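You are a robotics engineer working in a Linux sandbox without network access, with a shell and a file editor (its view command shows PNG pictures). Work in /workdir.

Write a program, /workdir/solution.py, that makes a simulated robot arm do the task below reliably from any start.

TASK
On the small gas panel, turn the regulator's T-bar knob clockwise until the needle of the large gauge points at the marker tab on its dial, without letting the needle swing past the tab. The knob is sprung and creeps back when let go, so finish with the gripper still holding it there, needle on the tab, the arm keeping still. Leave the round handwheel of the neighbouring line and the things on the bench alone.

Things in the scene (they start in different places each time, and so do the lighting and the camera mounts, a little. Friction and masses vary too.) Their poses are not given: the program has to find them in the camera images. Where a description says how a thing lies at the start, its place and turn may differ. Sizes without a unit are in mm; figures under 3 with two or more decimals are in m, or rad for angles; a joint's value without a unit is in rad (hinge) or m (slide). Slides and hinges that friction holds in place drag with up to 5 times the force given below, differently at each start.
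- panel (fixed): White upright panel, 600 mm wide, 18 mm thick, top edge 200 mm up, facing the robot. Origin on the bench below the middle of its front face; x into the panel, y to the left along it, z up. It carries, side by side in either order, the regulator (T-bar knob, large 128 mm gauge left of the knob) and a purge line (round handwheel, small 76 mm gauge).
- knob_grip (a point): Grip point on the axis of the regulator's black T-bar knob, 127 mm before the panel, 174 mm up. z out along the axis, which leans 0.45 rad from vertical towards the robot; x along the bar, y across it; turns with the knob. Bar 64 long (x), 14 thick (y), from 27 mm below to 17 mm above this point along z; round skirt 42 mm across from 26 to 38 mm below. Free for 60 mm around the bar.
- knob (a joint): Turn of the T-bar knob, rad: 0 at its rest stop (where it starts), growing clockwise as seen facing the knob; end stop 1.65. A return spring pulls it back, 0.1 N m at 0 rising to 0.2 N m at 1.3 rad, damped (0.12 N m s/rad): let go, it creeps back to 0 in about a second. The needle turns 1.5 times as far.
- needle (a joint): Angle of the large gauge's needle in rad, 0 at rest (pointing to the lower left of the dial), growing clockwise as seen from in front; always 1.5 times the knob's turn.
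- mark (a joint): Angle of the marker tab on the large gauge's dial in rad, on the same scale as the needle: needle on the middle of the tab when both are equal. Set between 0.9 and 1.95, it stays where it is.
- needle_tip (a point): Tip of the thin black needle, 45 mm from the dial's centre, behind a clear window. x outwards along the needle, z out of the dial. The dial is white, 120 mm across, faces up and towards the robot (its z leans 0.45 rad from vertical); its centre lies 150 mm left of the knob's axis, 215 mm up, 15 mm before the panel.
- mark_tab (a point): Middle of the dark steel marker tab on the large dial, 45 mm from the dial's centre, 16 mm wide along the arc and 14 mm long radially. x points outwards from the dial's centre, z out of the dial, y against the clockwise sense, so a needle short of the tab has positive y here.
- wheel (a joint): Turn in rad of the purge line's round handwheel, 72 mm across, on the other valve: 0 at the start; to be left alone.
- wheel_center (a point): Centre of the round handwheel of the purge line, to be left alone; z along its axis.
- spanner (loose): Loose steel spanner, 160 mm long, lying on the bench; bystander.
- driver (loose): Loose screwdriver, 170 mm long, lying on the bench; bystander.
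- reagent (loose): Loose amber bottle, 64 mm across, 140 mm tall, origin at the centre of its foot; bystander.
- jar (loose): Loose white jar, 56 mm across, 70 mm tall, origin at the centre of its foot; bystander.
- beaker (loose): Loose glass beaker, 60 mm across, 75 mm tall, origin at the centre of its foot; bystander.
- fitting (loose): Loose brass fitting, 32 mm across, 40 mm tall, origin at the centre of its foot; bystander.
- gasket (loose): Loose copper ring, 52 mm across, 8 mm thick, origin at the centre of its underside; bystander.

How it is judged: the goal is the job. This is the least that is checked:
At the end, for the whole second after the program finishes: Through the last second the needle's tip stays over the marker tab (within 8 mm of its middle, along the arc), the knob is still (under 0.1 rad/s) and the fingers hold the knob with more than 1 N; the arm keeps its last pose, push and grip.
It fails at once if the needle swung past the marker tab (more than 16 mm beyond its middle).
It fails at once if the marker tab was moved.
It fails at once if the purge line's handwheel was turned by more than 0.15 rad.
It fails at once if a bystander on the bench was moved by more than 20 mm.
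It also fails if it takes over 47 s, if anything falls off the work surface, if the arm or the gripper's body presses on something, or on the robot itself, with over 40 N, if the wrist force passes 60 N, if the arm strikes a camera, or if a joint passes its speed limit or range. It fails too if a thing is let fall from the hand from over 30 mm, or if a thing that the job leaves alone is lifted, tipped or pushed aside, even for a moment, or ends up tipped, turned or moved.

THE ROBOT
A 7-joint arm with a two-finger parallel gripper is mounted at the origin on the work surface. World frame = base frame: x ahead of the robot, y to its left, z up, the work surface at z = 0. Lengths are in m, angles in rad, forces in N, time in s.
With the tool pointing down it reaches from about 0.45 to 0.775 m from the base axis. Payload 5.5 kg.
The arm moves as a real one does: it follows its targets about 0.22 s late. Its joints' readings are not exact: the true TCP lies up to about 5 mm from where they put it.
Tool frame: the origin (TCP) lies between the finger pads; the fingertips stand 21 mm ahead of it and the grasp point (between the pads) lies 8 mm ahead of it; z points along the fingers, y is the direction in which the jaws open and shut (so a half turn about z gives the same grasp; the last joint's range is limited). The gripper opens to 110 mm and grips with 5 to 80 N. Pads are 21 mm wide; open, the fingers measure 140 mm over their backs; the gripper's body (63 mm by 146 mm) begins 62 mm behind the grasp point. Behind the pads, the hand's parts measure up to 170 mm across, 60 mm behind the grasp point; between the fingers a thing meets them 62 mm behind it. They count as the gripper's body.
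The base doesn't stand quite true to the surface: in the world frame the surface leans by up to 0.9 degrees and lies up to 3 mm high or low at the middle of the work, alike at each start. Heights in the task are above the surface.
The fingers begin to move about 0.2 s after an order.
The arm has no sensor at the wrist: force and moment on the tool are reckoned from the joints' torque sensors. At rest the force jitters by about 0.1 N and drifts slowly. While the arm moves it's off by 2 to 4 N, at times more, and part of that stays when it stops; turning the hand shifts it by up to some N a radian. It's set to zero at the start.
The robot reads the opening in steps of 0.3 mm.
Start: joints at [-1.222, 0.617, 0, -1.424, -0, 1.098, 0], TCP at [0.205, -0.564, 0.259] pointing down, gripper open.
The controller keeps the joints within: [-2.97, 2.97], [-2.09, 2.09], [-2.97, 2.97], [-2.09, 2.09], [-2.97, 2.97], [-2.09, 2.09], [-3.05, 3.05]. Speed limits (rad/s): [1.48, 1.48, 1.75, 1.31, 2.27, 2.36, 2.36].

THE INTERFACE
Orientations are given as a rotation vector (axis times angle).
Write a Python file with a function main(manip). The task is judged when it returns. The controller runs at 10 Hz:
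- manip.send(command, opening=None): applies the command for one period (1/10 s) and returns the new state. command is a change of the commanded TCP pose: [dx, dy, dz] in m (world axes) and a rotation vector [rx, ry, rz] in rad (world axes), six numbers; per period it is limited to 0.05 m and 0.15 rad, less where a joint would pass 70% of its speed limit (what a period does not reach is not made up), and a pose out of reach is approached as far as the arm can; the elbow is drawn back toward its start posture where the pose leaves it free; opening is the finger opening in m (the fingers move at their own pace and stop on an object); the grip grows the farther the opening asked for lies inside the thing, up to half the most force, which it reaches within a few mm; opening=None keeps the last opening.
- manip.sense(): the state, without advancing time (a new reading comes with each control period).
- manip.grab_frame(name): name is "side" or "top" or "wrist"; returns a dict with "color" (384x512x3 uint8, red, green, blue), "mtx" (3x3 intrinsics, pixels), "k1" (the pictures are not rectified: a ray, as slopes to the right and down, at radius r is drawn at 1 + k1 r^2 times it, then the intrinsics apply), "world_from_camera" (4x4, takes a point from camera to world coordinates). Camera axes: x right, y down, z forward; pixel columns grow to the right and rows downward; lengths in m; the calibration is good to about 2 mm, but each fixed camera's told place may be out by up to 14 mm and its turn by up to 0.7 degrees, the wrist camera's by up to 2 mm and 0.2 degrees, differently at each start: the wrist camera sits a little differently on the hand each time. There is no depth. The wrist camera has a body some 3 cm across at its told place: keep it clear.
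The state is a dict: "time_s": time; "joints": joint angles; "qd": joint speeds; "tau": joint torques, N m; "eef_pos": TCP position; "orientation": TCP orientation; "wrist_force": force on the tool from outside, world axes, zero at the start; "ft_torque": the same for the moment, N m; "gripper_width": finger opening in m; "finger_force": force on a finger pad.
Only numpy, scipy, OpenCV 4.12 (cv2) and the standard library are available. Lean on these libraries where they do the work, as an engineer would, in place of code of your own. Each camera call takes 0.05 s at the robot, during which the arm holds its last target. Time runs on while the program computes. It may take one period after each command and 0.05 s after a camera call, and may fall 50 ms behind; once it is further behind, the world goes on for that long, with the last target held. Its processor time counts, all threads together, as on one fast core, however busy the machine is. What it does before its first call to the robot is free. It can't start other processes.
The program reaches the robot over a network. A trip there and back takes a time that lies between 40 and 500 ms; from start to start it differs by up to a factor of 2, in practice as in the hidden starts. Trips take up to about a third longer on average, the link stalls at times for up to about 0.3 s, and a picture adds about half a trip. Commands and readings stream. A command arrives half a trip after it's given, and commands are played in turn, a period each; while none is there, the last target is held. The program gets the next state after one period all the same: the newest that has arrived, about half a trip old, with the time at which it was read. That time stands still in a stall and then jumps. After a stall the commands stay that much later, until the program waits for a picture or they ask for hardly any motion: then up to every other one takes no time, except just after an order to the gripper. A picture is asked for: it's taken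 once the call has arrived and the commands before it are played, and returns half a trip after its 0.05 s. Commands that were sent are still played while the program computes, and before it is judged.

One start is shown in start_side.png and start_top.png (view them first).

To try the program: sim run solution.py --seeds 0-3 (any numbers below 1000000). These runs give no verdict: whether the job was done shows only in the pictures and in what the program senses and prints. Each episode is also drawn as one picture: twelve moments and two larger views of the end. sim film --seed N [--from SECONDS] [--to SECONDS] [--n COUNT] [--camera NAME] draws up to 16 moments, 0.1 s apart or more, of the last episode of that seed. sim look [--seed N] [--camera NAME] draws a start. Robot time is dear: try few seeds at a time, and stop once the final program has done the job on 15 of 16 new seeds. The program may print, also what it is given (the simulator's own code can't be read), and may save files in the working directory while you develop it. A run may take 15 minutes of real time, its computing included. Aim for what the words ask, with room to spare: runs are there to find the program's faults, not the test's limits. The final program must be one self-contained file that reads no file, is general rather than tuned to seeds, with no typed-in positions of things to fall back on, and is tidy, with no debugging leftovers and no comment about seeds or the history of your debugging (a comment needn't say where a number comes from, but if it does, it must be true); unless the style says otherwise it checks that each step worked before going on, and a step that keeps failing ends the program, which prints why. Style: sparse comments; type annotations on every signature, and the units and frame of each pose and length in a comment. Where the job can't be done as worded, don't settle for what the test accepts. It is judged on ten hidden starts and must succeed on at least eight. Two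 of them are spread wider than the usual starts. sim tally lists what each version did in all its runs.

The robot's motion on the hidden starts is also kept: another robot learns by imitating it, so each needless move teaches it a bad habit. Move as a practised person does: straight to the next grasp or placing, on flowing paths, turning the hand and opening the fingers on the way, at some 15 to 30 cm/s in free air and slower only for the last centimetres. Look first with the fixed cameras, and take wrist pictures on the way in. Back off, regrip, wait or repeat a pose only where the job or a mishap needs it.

View /workdir/start_side.png

View /workdir/start_top.png

```bash
cd /workdir; ls -la; sim --help; sim run --help; sim look --help; sim film --help; nproc; python3 -c "import cv2,scipy,numpy;print(cv2.__version__,scipy.__version__,numpy.__version__)"
```

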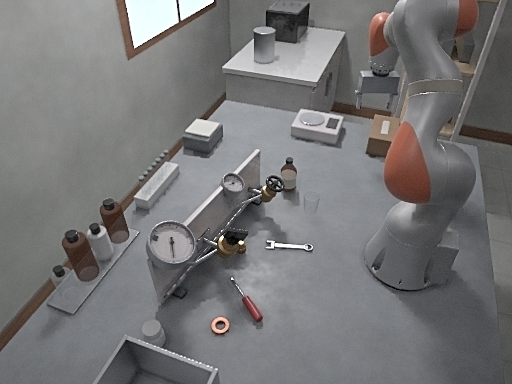

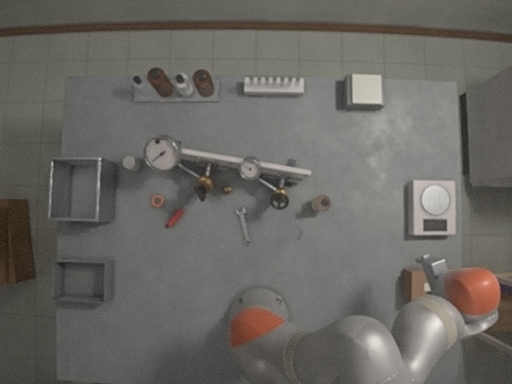

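```text
total 540
drwxr-xr-x  3 agent agent   4096 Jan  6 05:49 .
drwxr-xr-x 23 root  root    4096 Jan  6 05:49 ..
drwxr-xr-x  2 agent agent   4096 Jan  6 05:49 pics
-rw-r--r--  1 agent agent 272529 Jan  1  1970 start_side.png
-rw-r--r--  1 agent agent 262193 Jan  1  1970 start_top.png
usage: sim [-h] {run,look,film,tally} ...

positional arguments:
  {run,look,film,tally}

options:
  -h, --help            show this help message and exit
usage: sim run [-h] [--seeds SEEDS] [--film] program

positional arguments:
  program

options:
  -h, --help     show this help message and exit
  --seeds SEEDS
  --film
usage: sim look [-h] [--seed SEED] [--camera CAMERA]

options:
  -h, --help       show this help message and exit
  --seed SEED
  --camera CAMERA
usage: sim film [-h] [--seed SEED] [--from START] [--to STOP] [--n N]
                [--camera CAMERA]

options:
  -h, --help       show this help message and exit
  --seed SEED
  --from START
  --to STOP
  --n N
  --camera CAMERA
4
4.12.0 1.16.1 2.3.5
```

```bash
cd /workdir; mkdir -p dev; cat > dev/probe.py <<'E'
import numpy as np, pickle, time
def main(manip):
    s=manip.sense(); print(s)
    out={}
    for n in ("top","side","wrist"):
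        f=manip.grab_frame(n); out[n]=f
        print(n,f["mtx"],f["k1"],f["world_from_camera"],manip.sense()["time_s"], list(f.keys()))
    out["s"]=s
    import os
    k=len([x for x in os.listdir("/workdir/dev") if x.startswith("probe_")])
    pickle.dump(out,open(f"/workdir/dev/probe_{k}.pkl","wb"))
E
sim run dev/probe.py --seeds 0; sim look --seed 1; sim look --seed 2 --camera top; ls pics dev; sim tally
```

```text
seed 0: ran (2.08 s)
  peaks (forces smoothed over 0.04 s; joint_speed as a share of its limit): {'wrist_N': 0.03, 'joint_speed': 0.0}
  printed:
    {'time_s': 0.0, 'joints': array([-1.22200144e+00,  6.17299339e-01,  2.74394301e-06, -1.42439897e+00,
           -6.95557843e-08,  1.09829566e+00,  2.78393627e-06]), 'qd': array([-2.24061778e-03, -1.00055450e-03, -1.74683392e-03,  9.37980335e-05,
            9.99779623e-04,  3.70581282e-03,  3.42867399e-04]), 'tau': array([ 1.55803764e-01, -5.97212913e+01, -4.27074390e-01,  2.50384722e+01,
           -6.43438403e-01, -7.21946444e-02,  9.18846554e-03]), 'eef_pos': array([ 0.2050587 , -0.56386514,  0.25851098]), 'orientation': array([ 1.80154091e+00,  2.57212391e+00, -1.43807581e-03]), 'wrist_force': array([0., 0., 0.]), 'ft_torque': array([-0.00313657, -0.00202885, -0.00471789]), 'finger_force': 0.0, 'gripper_width': 0.110556}
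    top [[362.43032843   0.         255.74129801]
     [  0.         362.43032843 191.82990823]
     [  0.           0.           1.        ]] -0.10169726837597322 [[-0.01307483 -0.99844828  0.05413017  0.44875007]
     [-0.99986436  0.01359726  0.00929427 -0.01698587]
     [-0.01001587 -0.0540013  -0.99849063  1.46065963]
     [ 0.          0.          0.          1.        ]] 0.1833 ['color', 'mtx', 'k1', 'world_from_camera']
    side [[389.30199585   0.         258.4094129 ]
     [  0.         389.30199585 195.63920265]
     [  0.           0.           1.        ]] -0.06755254679573115 [[-0.92932582 -0.25980325  0.26240389  0.17657397]
     [-0.36864348  0.61168591 -0.69995881  0.89943145]
     [ 0.02134281 -0.74722327 -0.66423028  0.99357878]
     [ 0.          0.          0.          1.        ]] 0.45 ['color', 'mtx', 'k1', 'world_from_camera']
    wrist [[360.61414465   0.         249.58762266]
     [  0.         360.61414465 193.150872  ]
     [  0.           0.           1.        ]] 0.02784519752460678 [[-9.39803717e-01 -3.23343167e-01 -1.10535828e-01  2.52137512e-01]
     [-3.41714269e-01  8.89820208e-01  3.02409252e-01 -6.35282109e-01]
     [ 5.75047842e-04  3.21977009e-01 -9.46747313e-01  3.74566842e-01]
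     [ 0.00000000e+00  0.00000000e+00  0.00000000e+00  1.00000000e+00]] 0.6917 ['color', 'mtx', 'k1', 'world_from_camera']
1 run
picture: /workdir/pics/look_1.png
picture: /workdir/pics/look_2.png
dev:
probe.py
probe_0.pkl

pics:
look_1.png
look_2.png
version 1, dev/probe.py: 1 runs, on seeds 0; peak wrist force 0 N, highest fall 0 mm, largest shift of a thing to be left alone 0 mm
The program as it stands hasn't run.
```

View /workdir/pics/look_1.png

View /workdir/pics/look_2.png

```bash
cd /workdir; python3 -c "
import pickle,cv2,numpy as np
from scipy.spatial.transform import Rotation as R
d=pickle.load(open('dev/probe_0.pkl','rb'))
im=np.hstack([d[n]['color'] for n in ('top','side','wrist')])
cv2.imwrite('dev/a.png',im[...,::-1])
s=d['s'];T=np.eye(4);T[:3,:3]=R.from_rotvec(s['orientation']).as_matrix();T[:3,3]=s['eef_pos']
np.set_printoptions(precision=4,suppress=True)
print(T);print(np.linalg.inv(T)@d['wrist']['world_from_camera'])
"
```

View /workdir/dev/a.png

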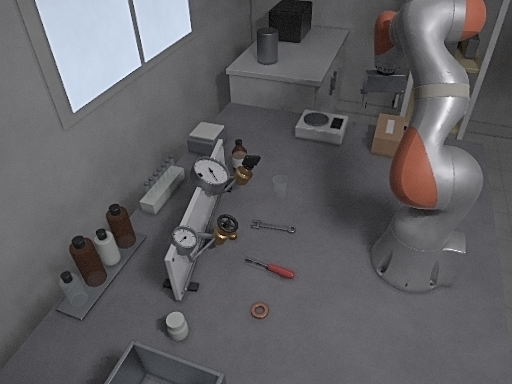

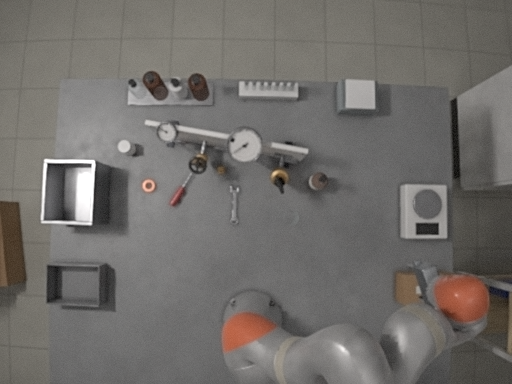

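```text
[[-0.3418  0.9398  0.0005  0.2051]
 [ 0.9398  0.3418 -0.0015 -0.5639]
 [-0.0016  0.     -1.      0.2585]
 [ 0.      0.      0.      1.    ]]
[[ 0.0001  0.9462  0.3235 -0.0834]
 [-1.      0.0002 -0.0005  0.0198]
 [-0.0006 -0.3235  0.9462 -0.1159]
 [ 0.      0.      0.      1.    ]]
```

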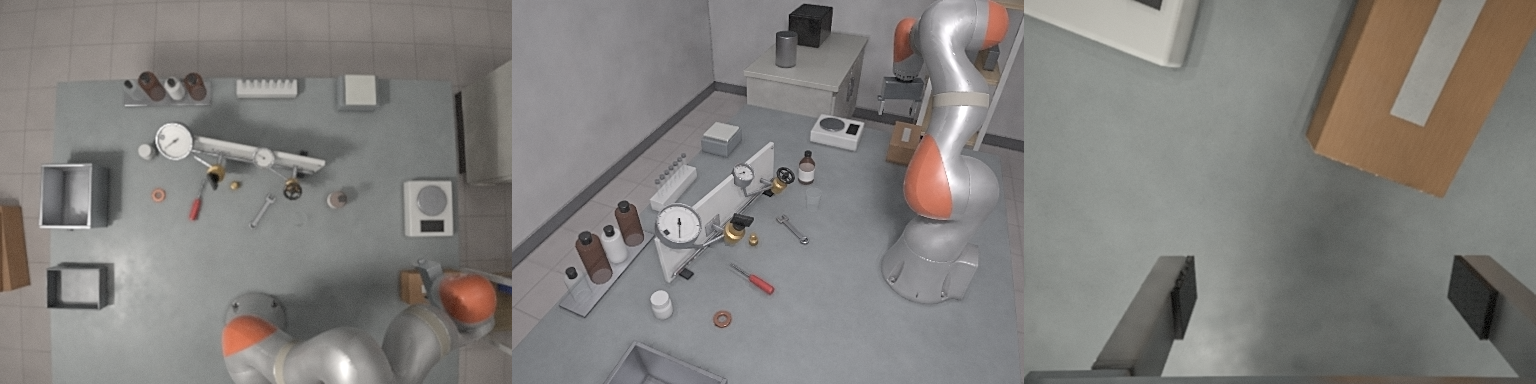

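```bash
cd /workdir; python3 -c "
import pickle,cv2,numpy as np
d=pickle.load(open('dev/probe_0.pkl','rb'))
z=lambda a:cv2.resize(a,None,fx=5,fy=5,interpolation=cv2.INTER_CUBIC)
a=z(d['top']['color'][100:220,135:335,::-1]);b=z(d['side']['color'][160:280,110:310,::-1])
c=z(cv2.imread('pics/look_2.png')[100:220,135:335]);e=z(cv2.imread('pics/look_1.png')[130:250,110:310])
cv2.imwrite('dev/a.png',np.vstack([np.hstack([a,b]),np.hstack([c,e])]))
"
```

View /workdir/dev/a.png

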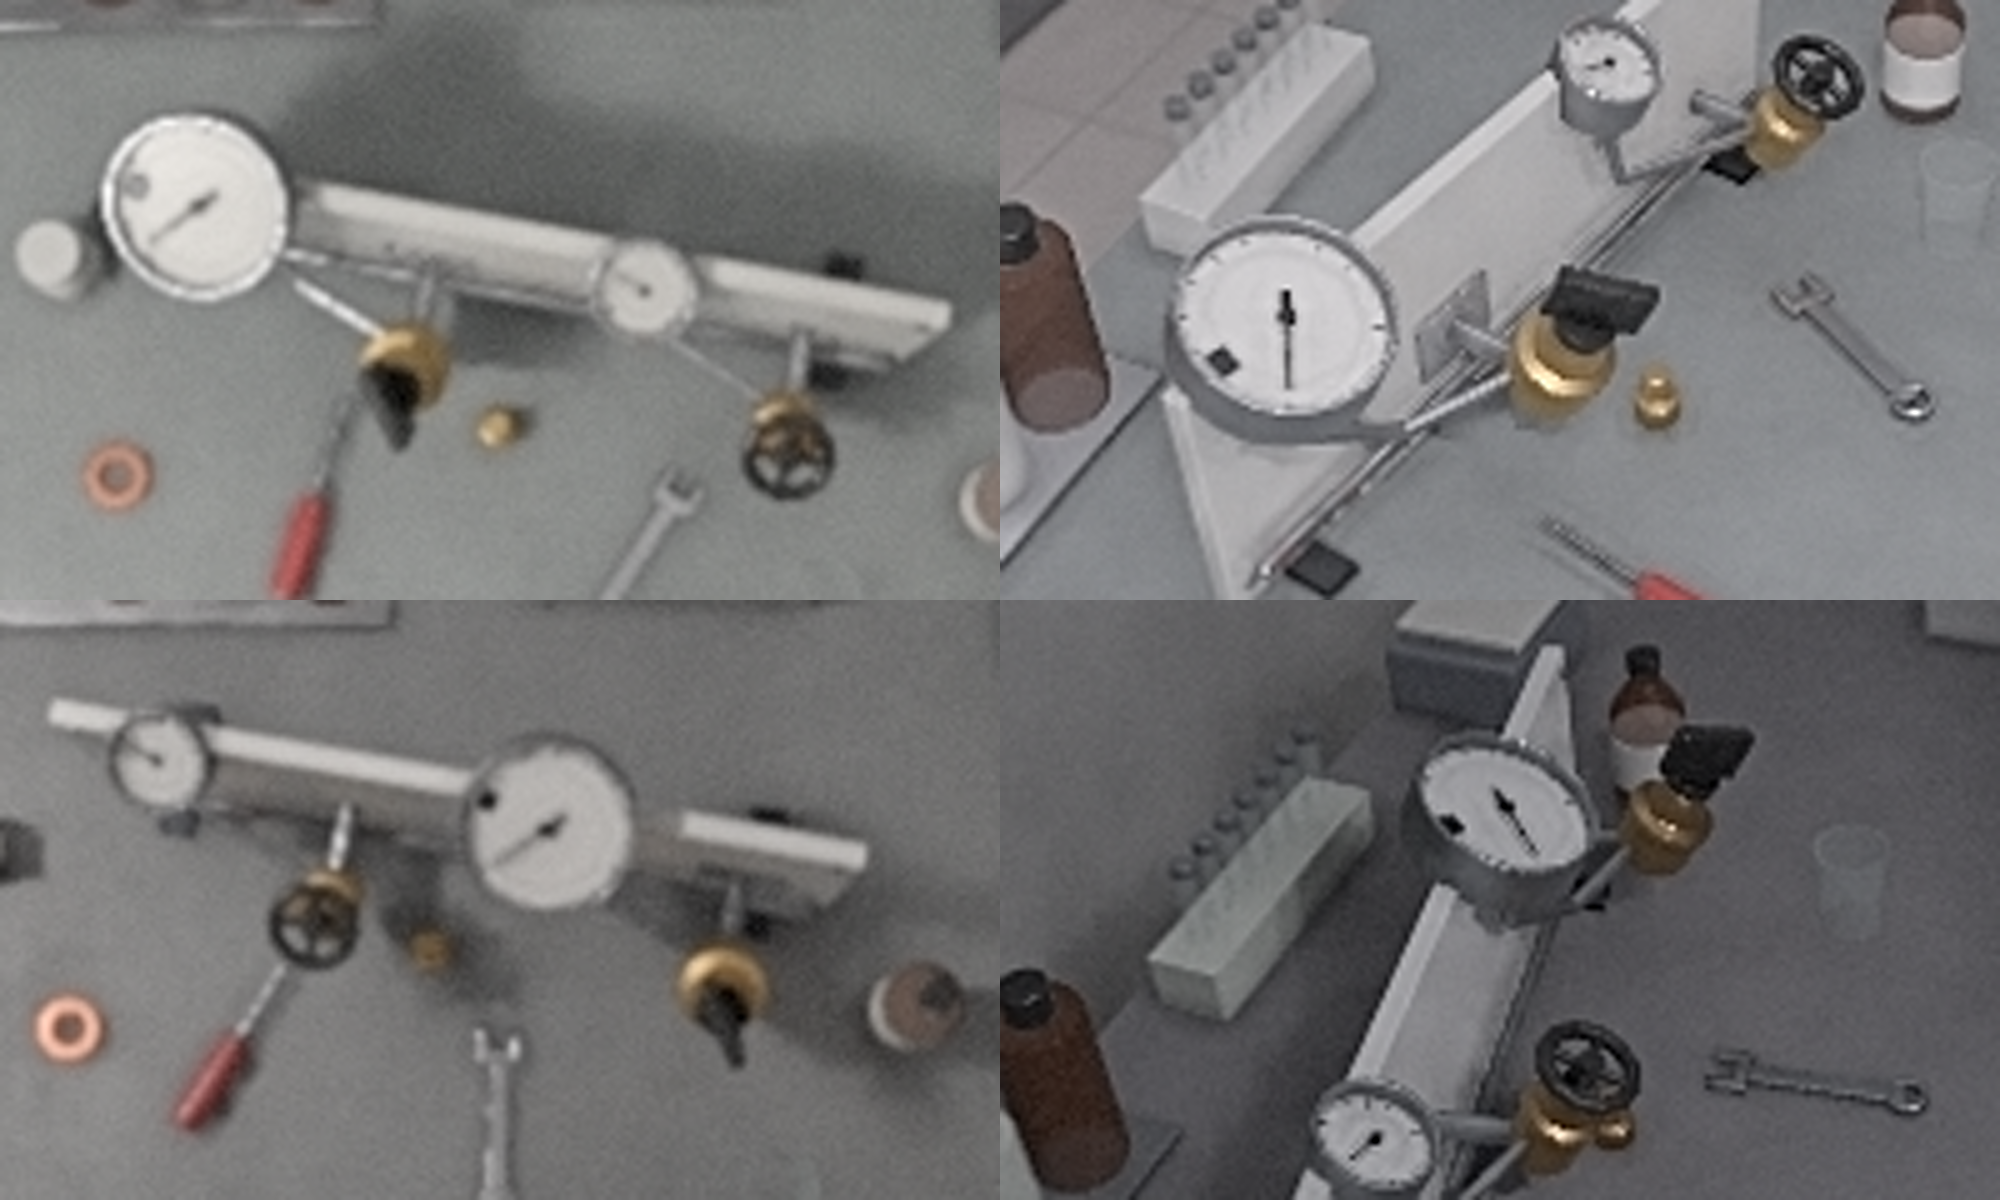

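```bash
cd /workdir; for s in $(seq 3 26); do sim look --seed $s --camera top >/dev/null; cp pics/look_$s.png dev/top_$s.png; sim look --seed $s --camera side >/dev/null; cp pics/look_$s.png dev/side_$s.png; done; python3 -c "
import cv2,numpy as np
z=lambda a:cv2.resize(a,None,fx=2,fy=2,interpolation=cv2.INTER_CUBIC)
for n,sl in (('top',np.s_[100:235,120:370]),('side',np.s_[130:310,110:330])):
  ims=[z(cv2.imread(f'dev/{n}_{s}.png')[sl]) for s in range(3,27)]
  cv2.imwrite(f'dev/m_{n}.png',np.vstack([np.hstack(ims[i:i+4]) for i in range(0,24,4)]))
"; sim tally
```

View /workdir/dev/m_top.png

View /workdir/dev/m_side.png

```text
version 1, dev/probe.py: 1 runs, on seeds 0; peak wrist force 0 N, highest fall 0 mm, largest shift of a thing to be left alone 0 mm
The program as it stands hasn't run.
```

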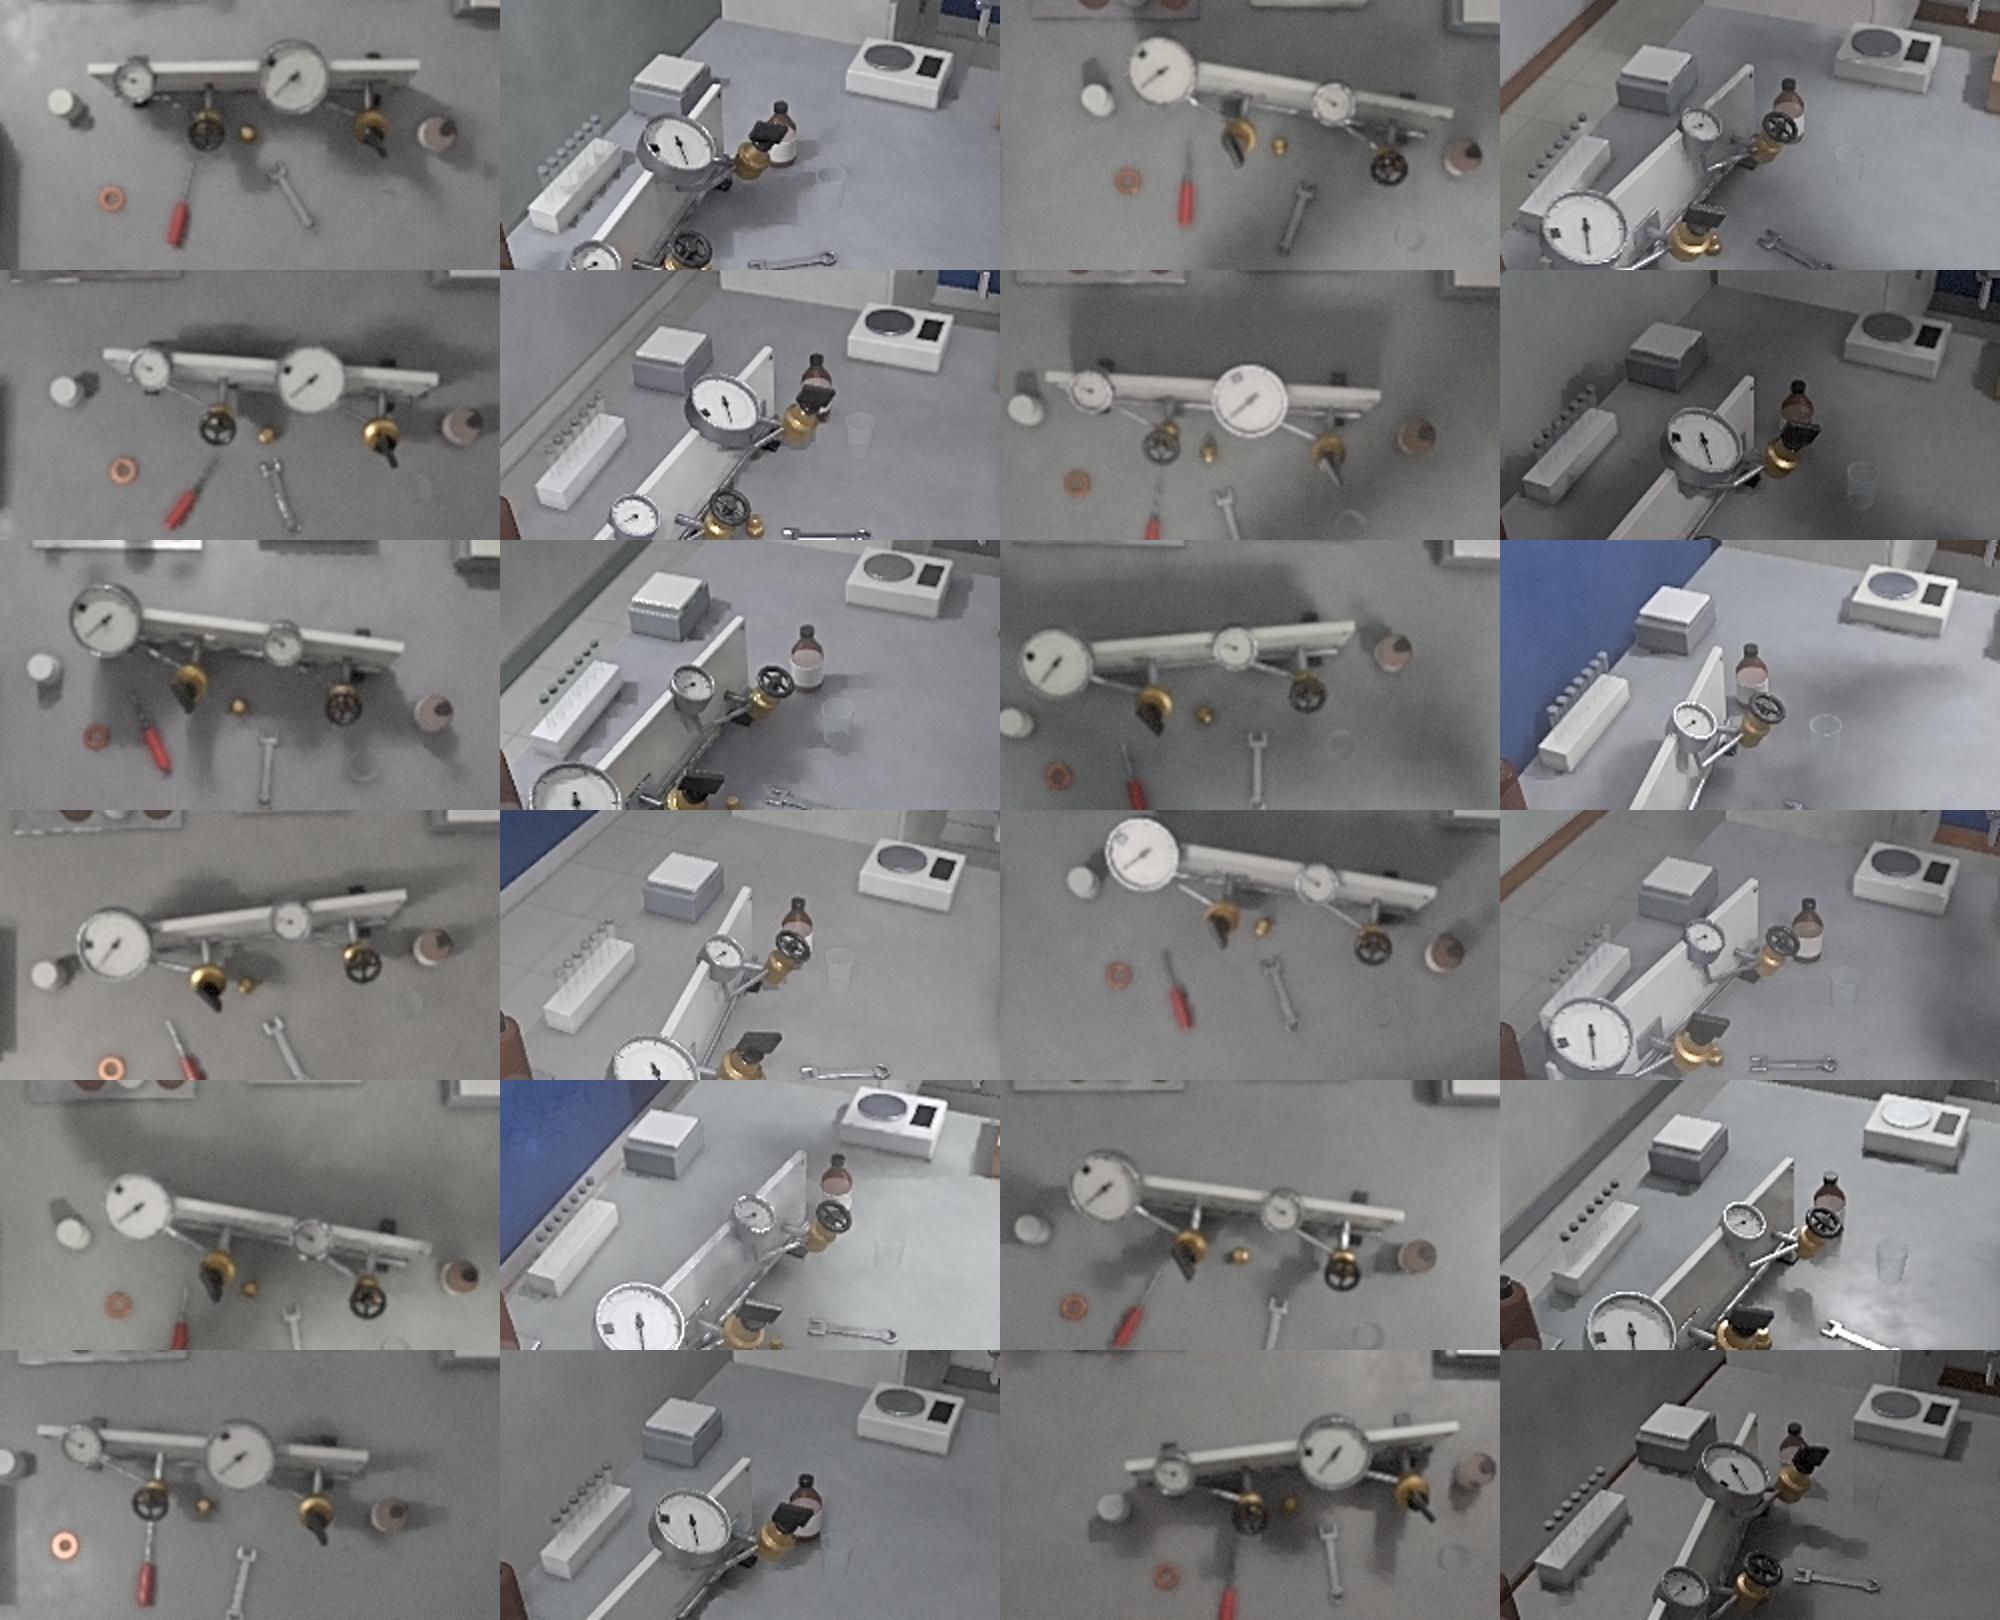

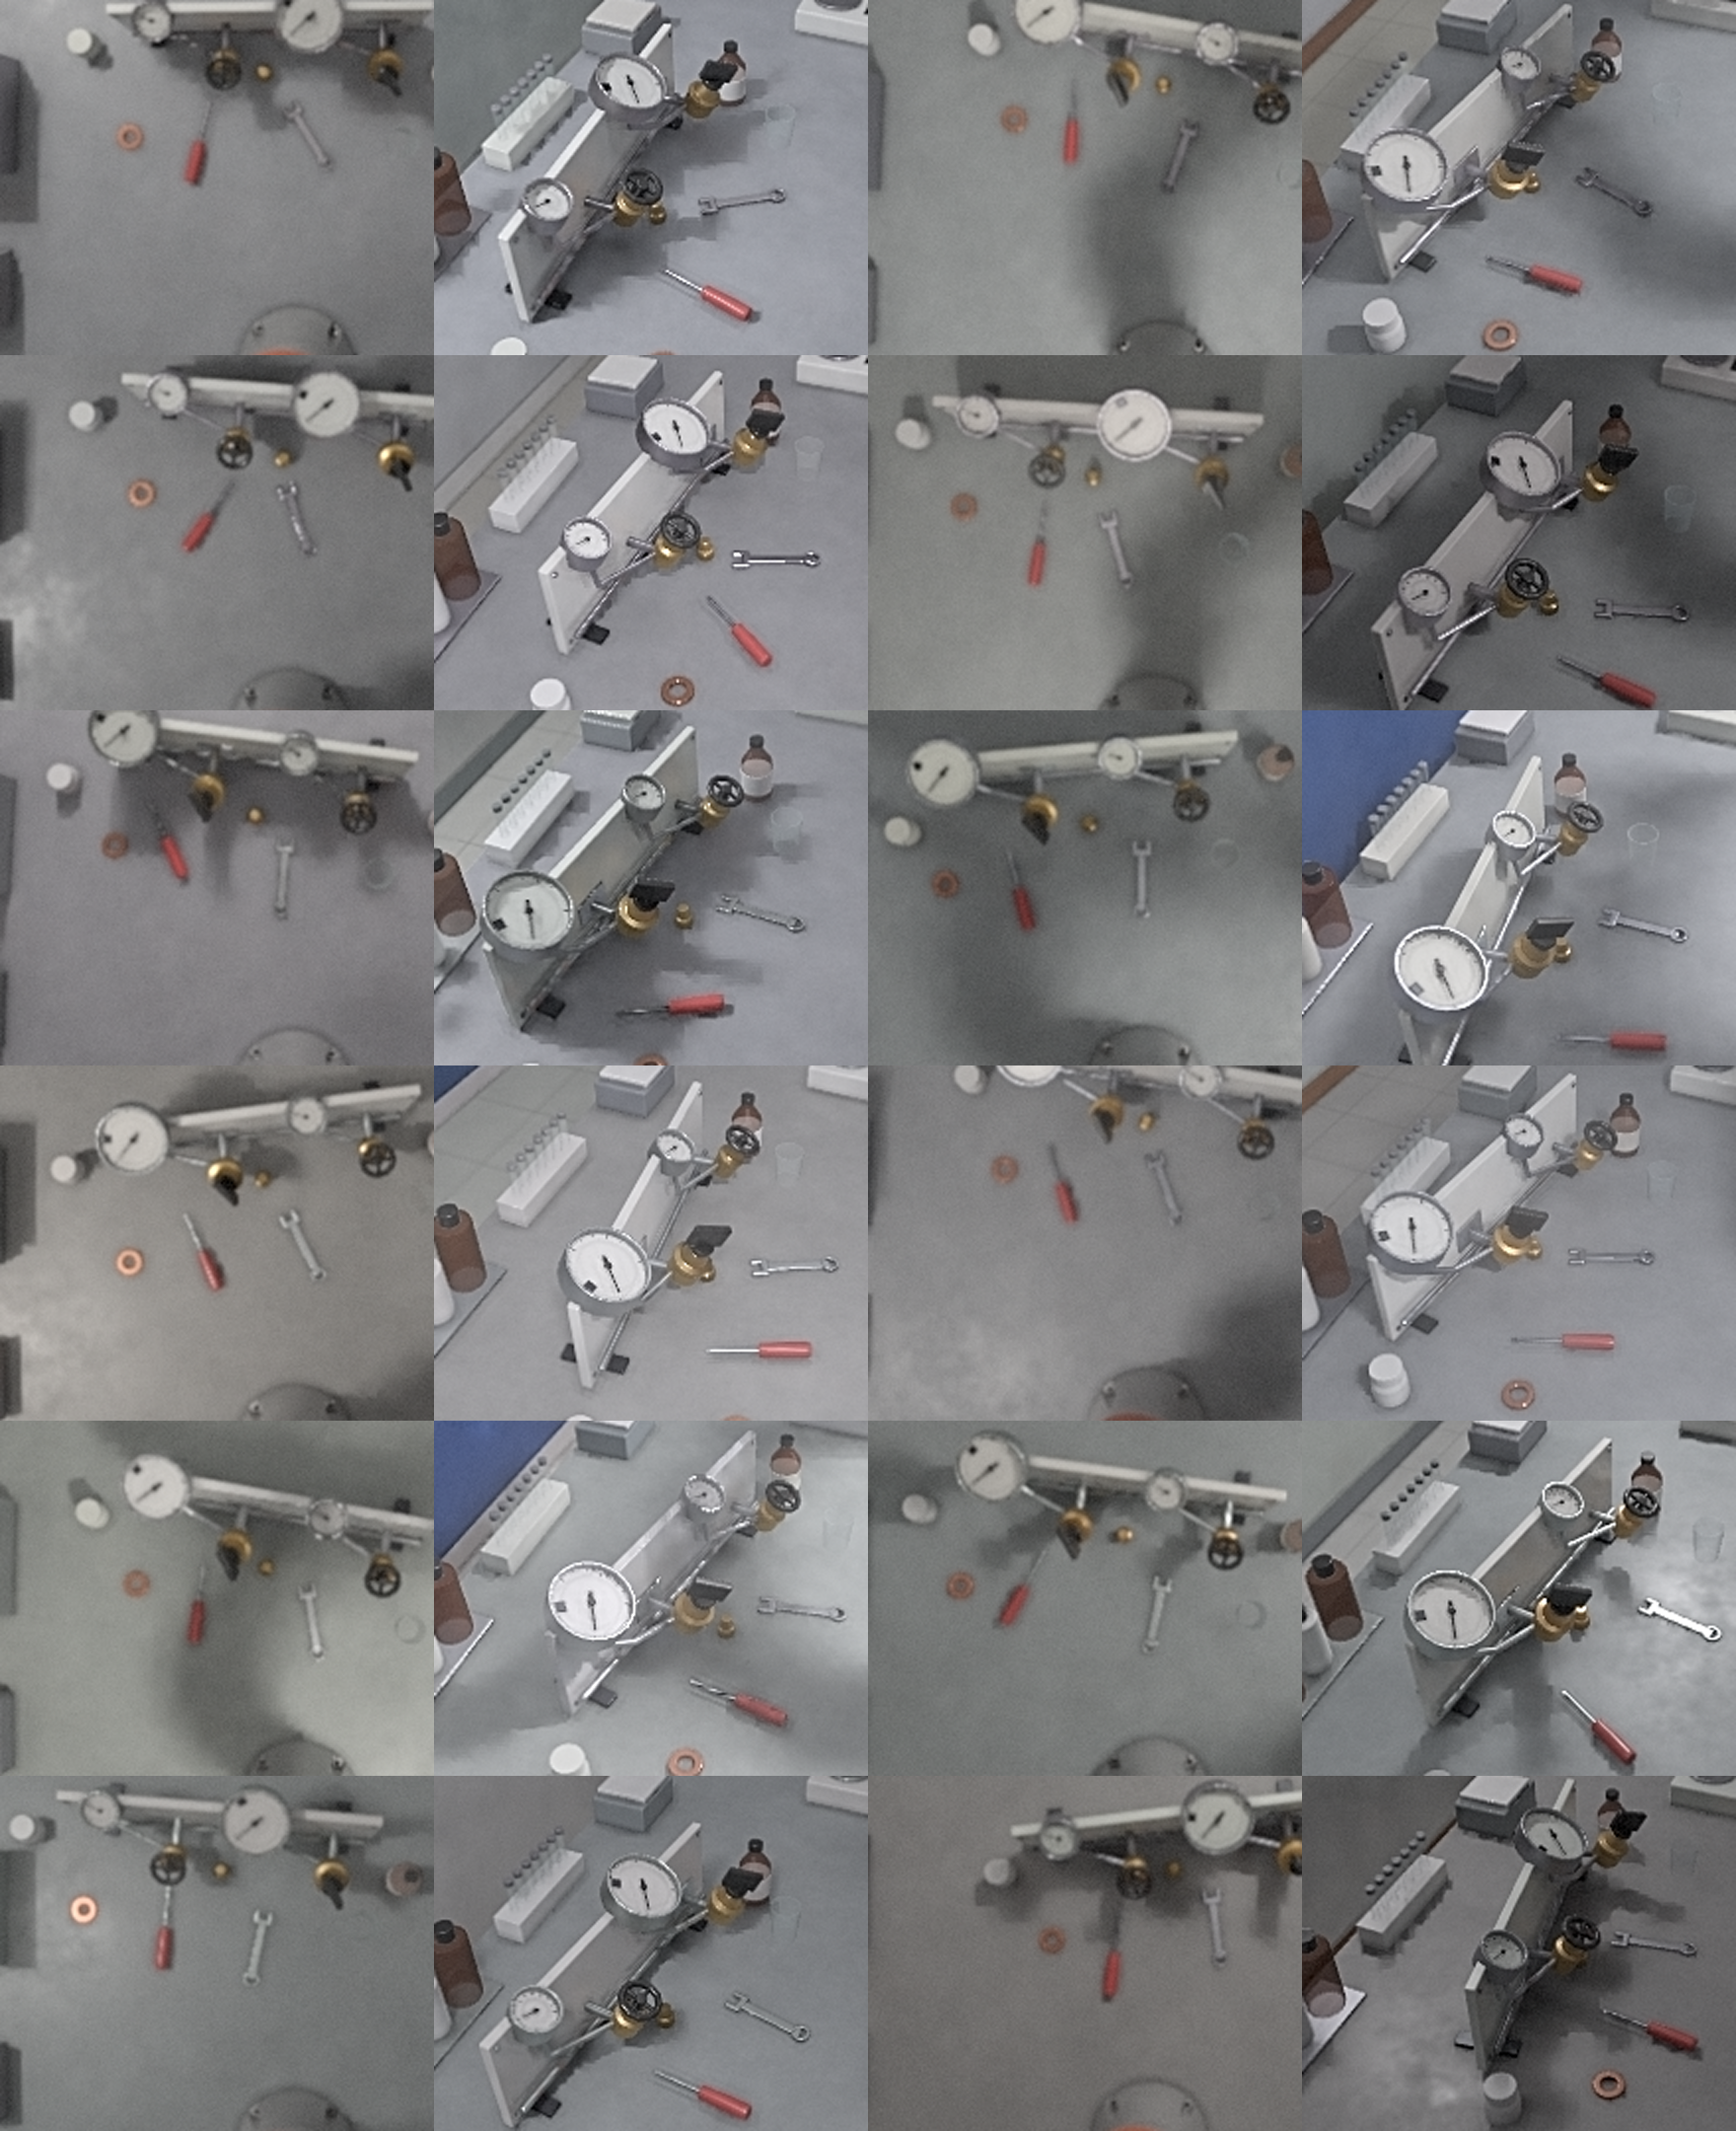

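```bash
cd /workdir; rm dev/top_*.png dev/side_*.png; cat > dev/probe.py <<'E'
import pickle, os
def main(manip):
    out={n:manip.grab_frame(n) for n in ("top","side")}
    out["s"]=manip.sense()
    print(out["s"]["time_s"], out["top"]["world_from_camera"][:3,3], out["side"]["world_from_camera"][:3,3])
    k=len([x for x in os.listdir("/workdir/dev") if x.startswith("probe_")])
    pickle.dump(out,open(f"/workdir/dev/probe_{k}.pkl","wb"))
E
for s in 1 2 3 4 6 8 11; do sim run dev/probe.py --seeds $s; done; ls dev
```

```text
seed 1: ran (1.73 s)
  peaks (forces smoothed over 0.04 s; joint_speed as a share of its limit): {'wrist_N': 0.03, 'joint_speed': 0.0}
  printed:
    0.375 [ 0.42145415 -0.00355924  1.47570936] [0.17647221 0.91275654 1.00910907]
1 run
seed 2: ran (1.98 s)
  peaks (forces smoothed over 0.04 s; joint_speed as a share of its limit): {'wrist_N': 0.03, 'joint_speed': 0.0}
  printed:
    0.5917 [0.43999663 0.00941137 1.48997252] [0.1751217  0.92135737 1.03238798]
1 run
seed 3: ran (1.77 s)
  peaks (forces smoothed over 0.04 s; joint_speed as a share of its limit): {'wrist_N': 0.03, 'joint_speed': 0.0}
  printed:
    0.4 [ 0.45208909 -0.0068787   1.4889288 ] [0.15597486 0.93090219 0.99854334]
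1 run
seed 4: ran (2.07 s)
  peaks (forces smoothed over 0.04 s; joint_speed as a share of its limit): {'wrist_N': 0.03, 'joint_speed': 0.0}
  printed:
    0.6833 [ 0.42414941 -0.01782145  1.47542386] [0.19183774 0.88269692 1.02343371]
1 run
seed 6: ran (1.93 s)
  peaks (forces smoothed over 0.04 s; joint_speed as a share of its limit): {'wrist_N': 0.03, 'joint_speed': 0.0}
  printed:
    0.55 [ 0.45917524 -0.01830377  1.47332753] [0.1735807  0.90728252 1.0132512 ]
1 run
seed 8: ran (1.83 s)
  peaks (forces smoothed over 0.04 s; joint_speed as a share of its limit): {'wrist_N': 0.03, 'joint_speed': 0.0}
  printed:
    0.4583 [ 0.4574014  -0.00155071  1.47806222] [0.18925616 0.89616475 1.03767067]
1 run
seed 11: ran (1.93 s)
  peaks (forces smoothed over 0.04 s; joint_speed as a share of its limit): {'wrist_N': 0.03, 'joint_speed': 0.0}
  printed:
    0.5167 [ 0.42830329 -0.01462818  1.48936929] [0.18651818 0.89601535 1.04474472]
1 run
a.png
m_side.png
m_top.png
probe.py
probe_0.pkl
probe_1.pkl
probe_2.pkl
probe_3.pkl
probe_4.pkl
probe_5.pkl
probe_6.pkl
probe_7.pkl
```

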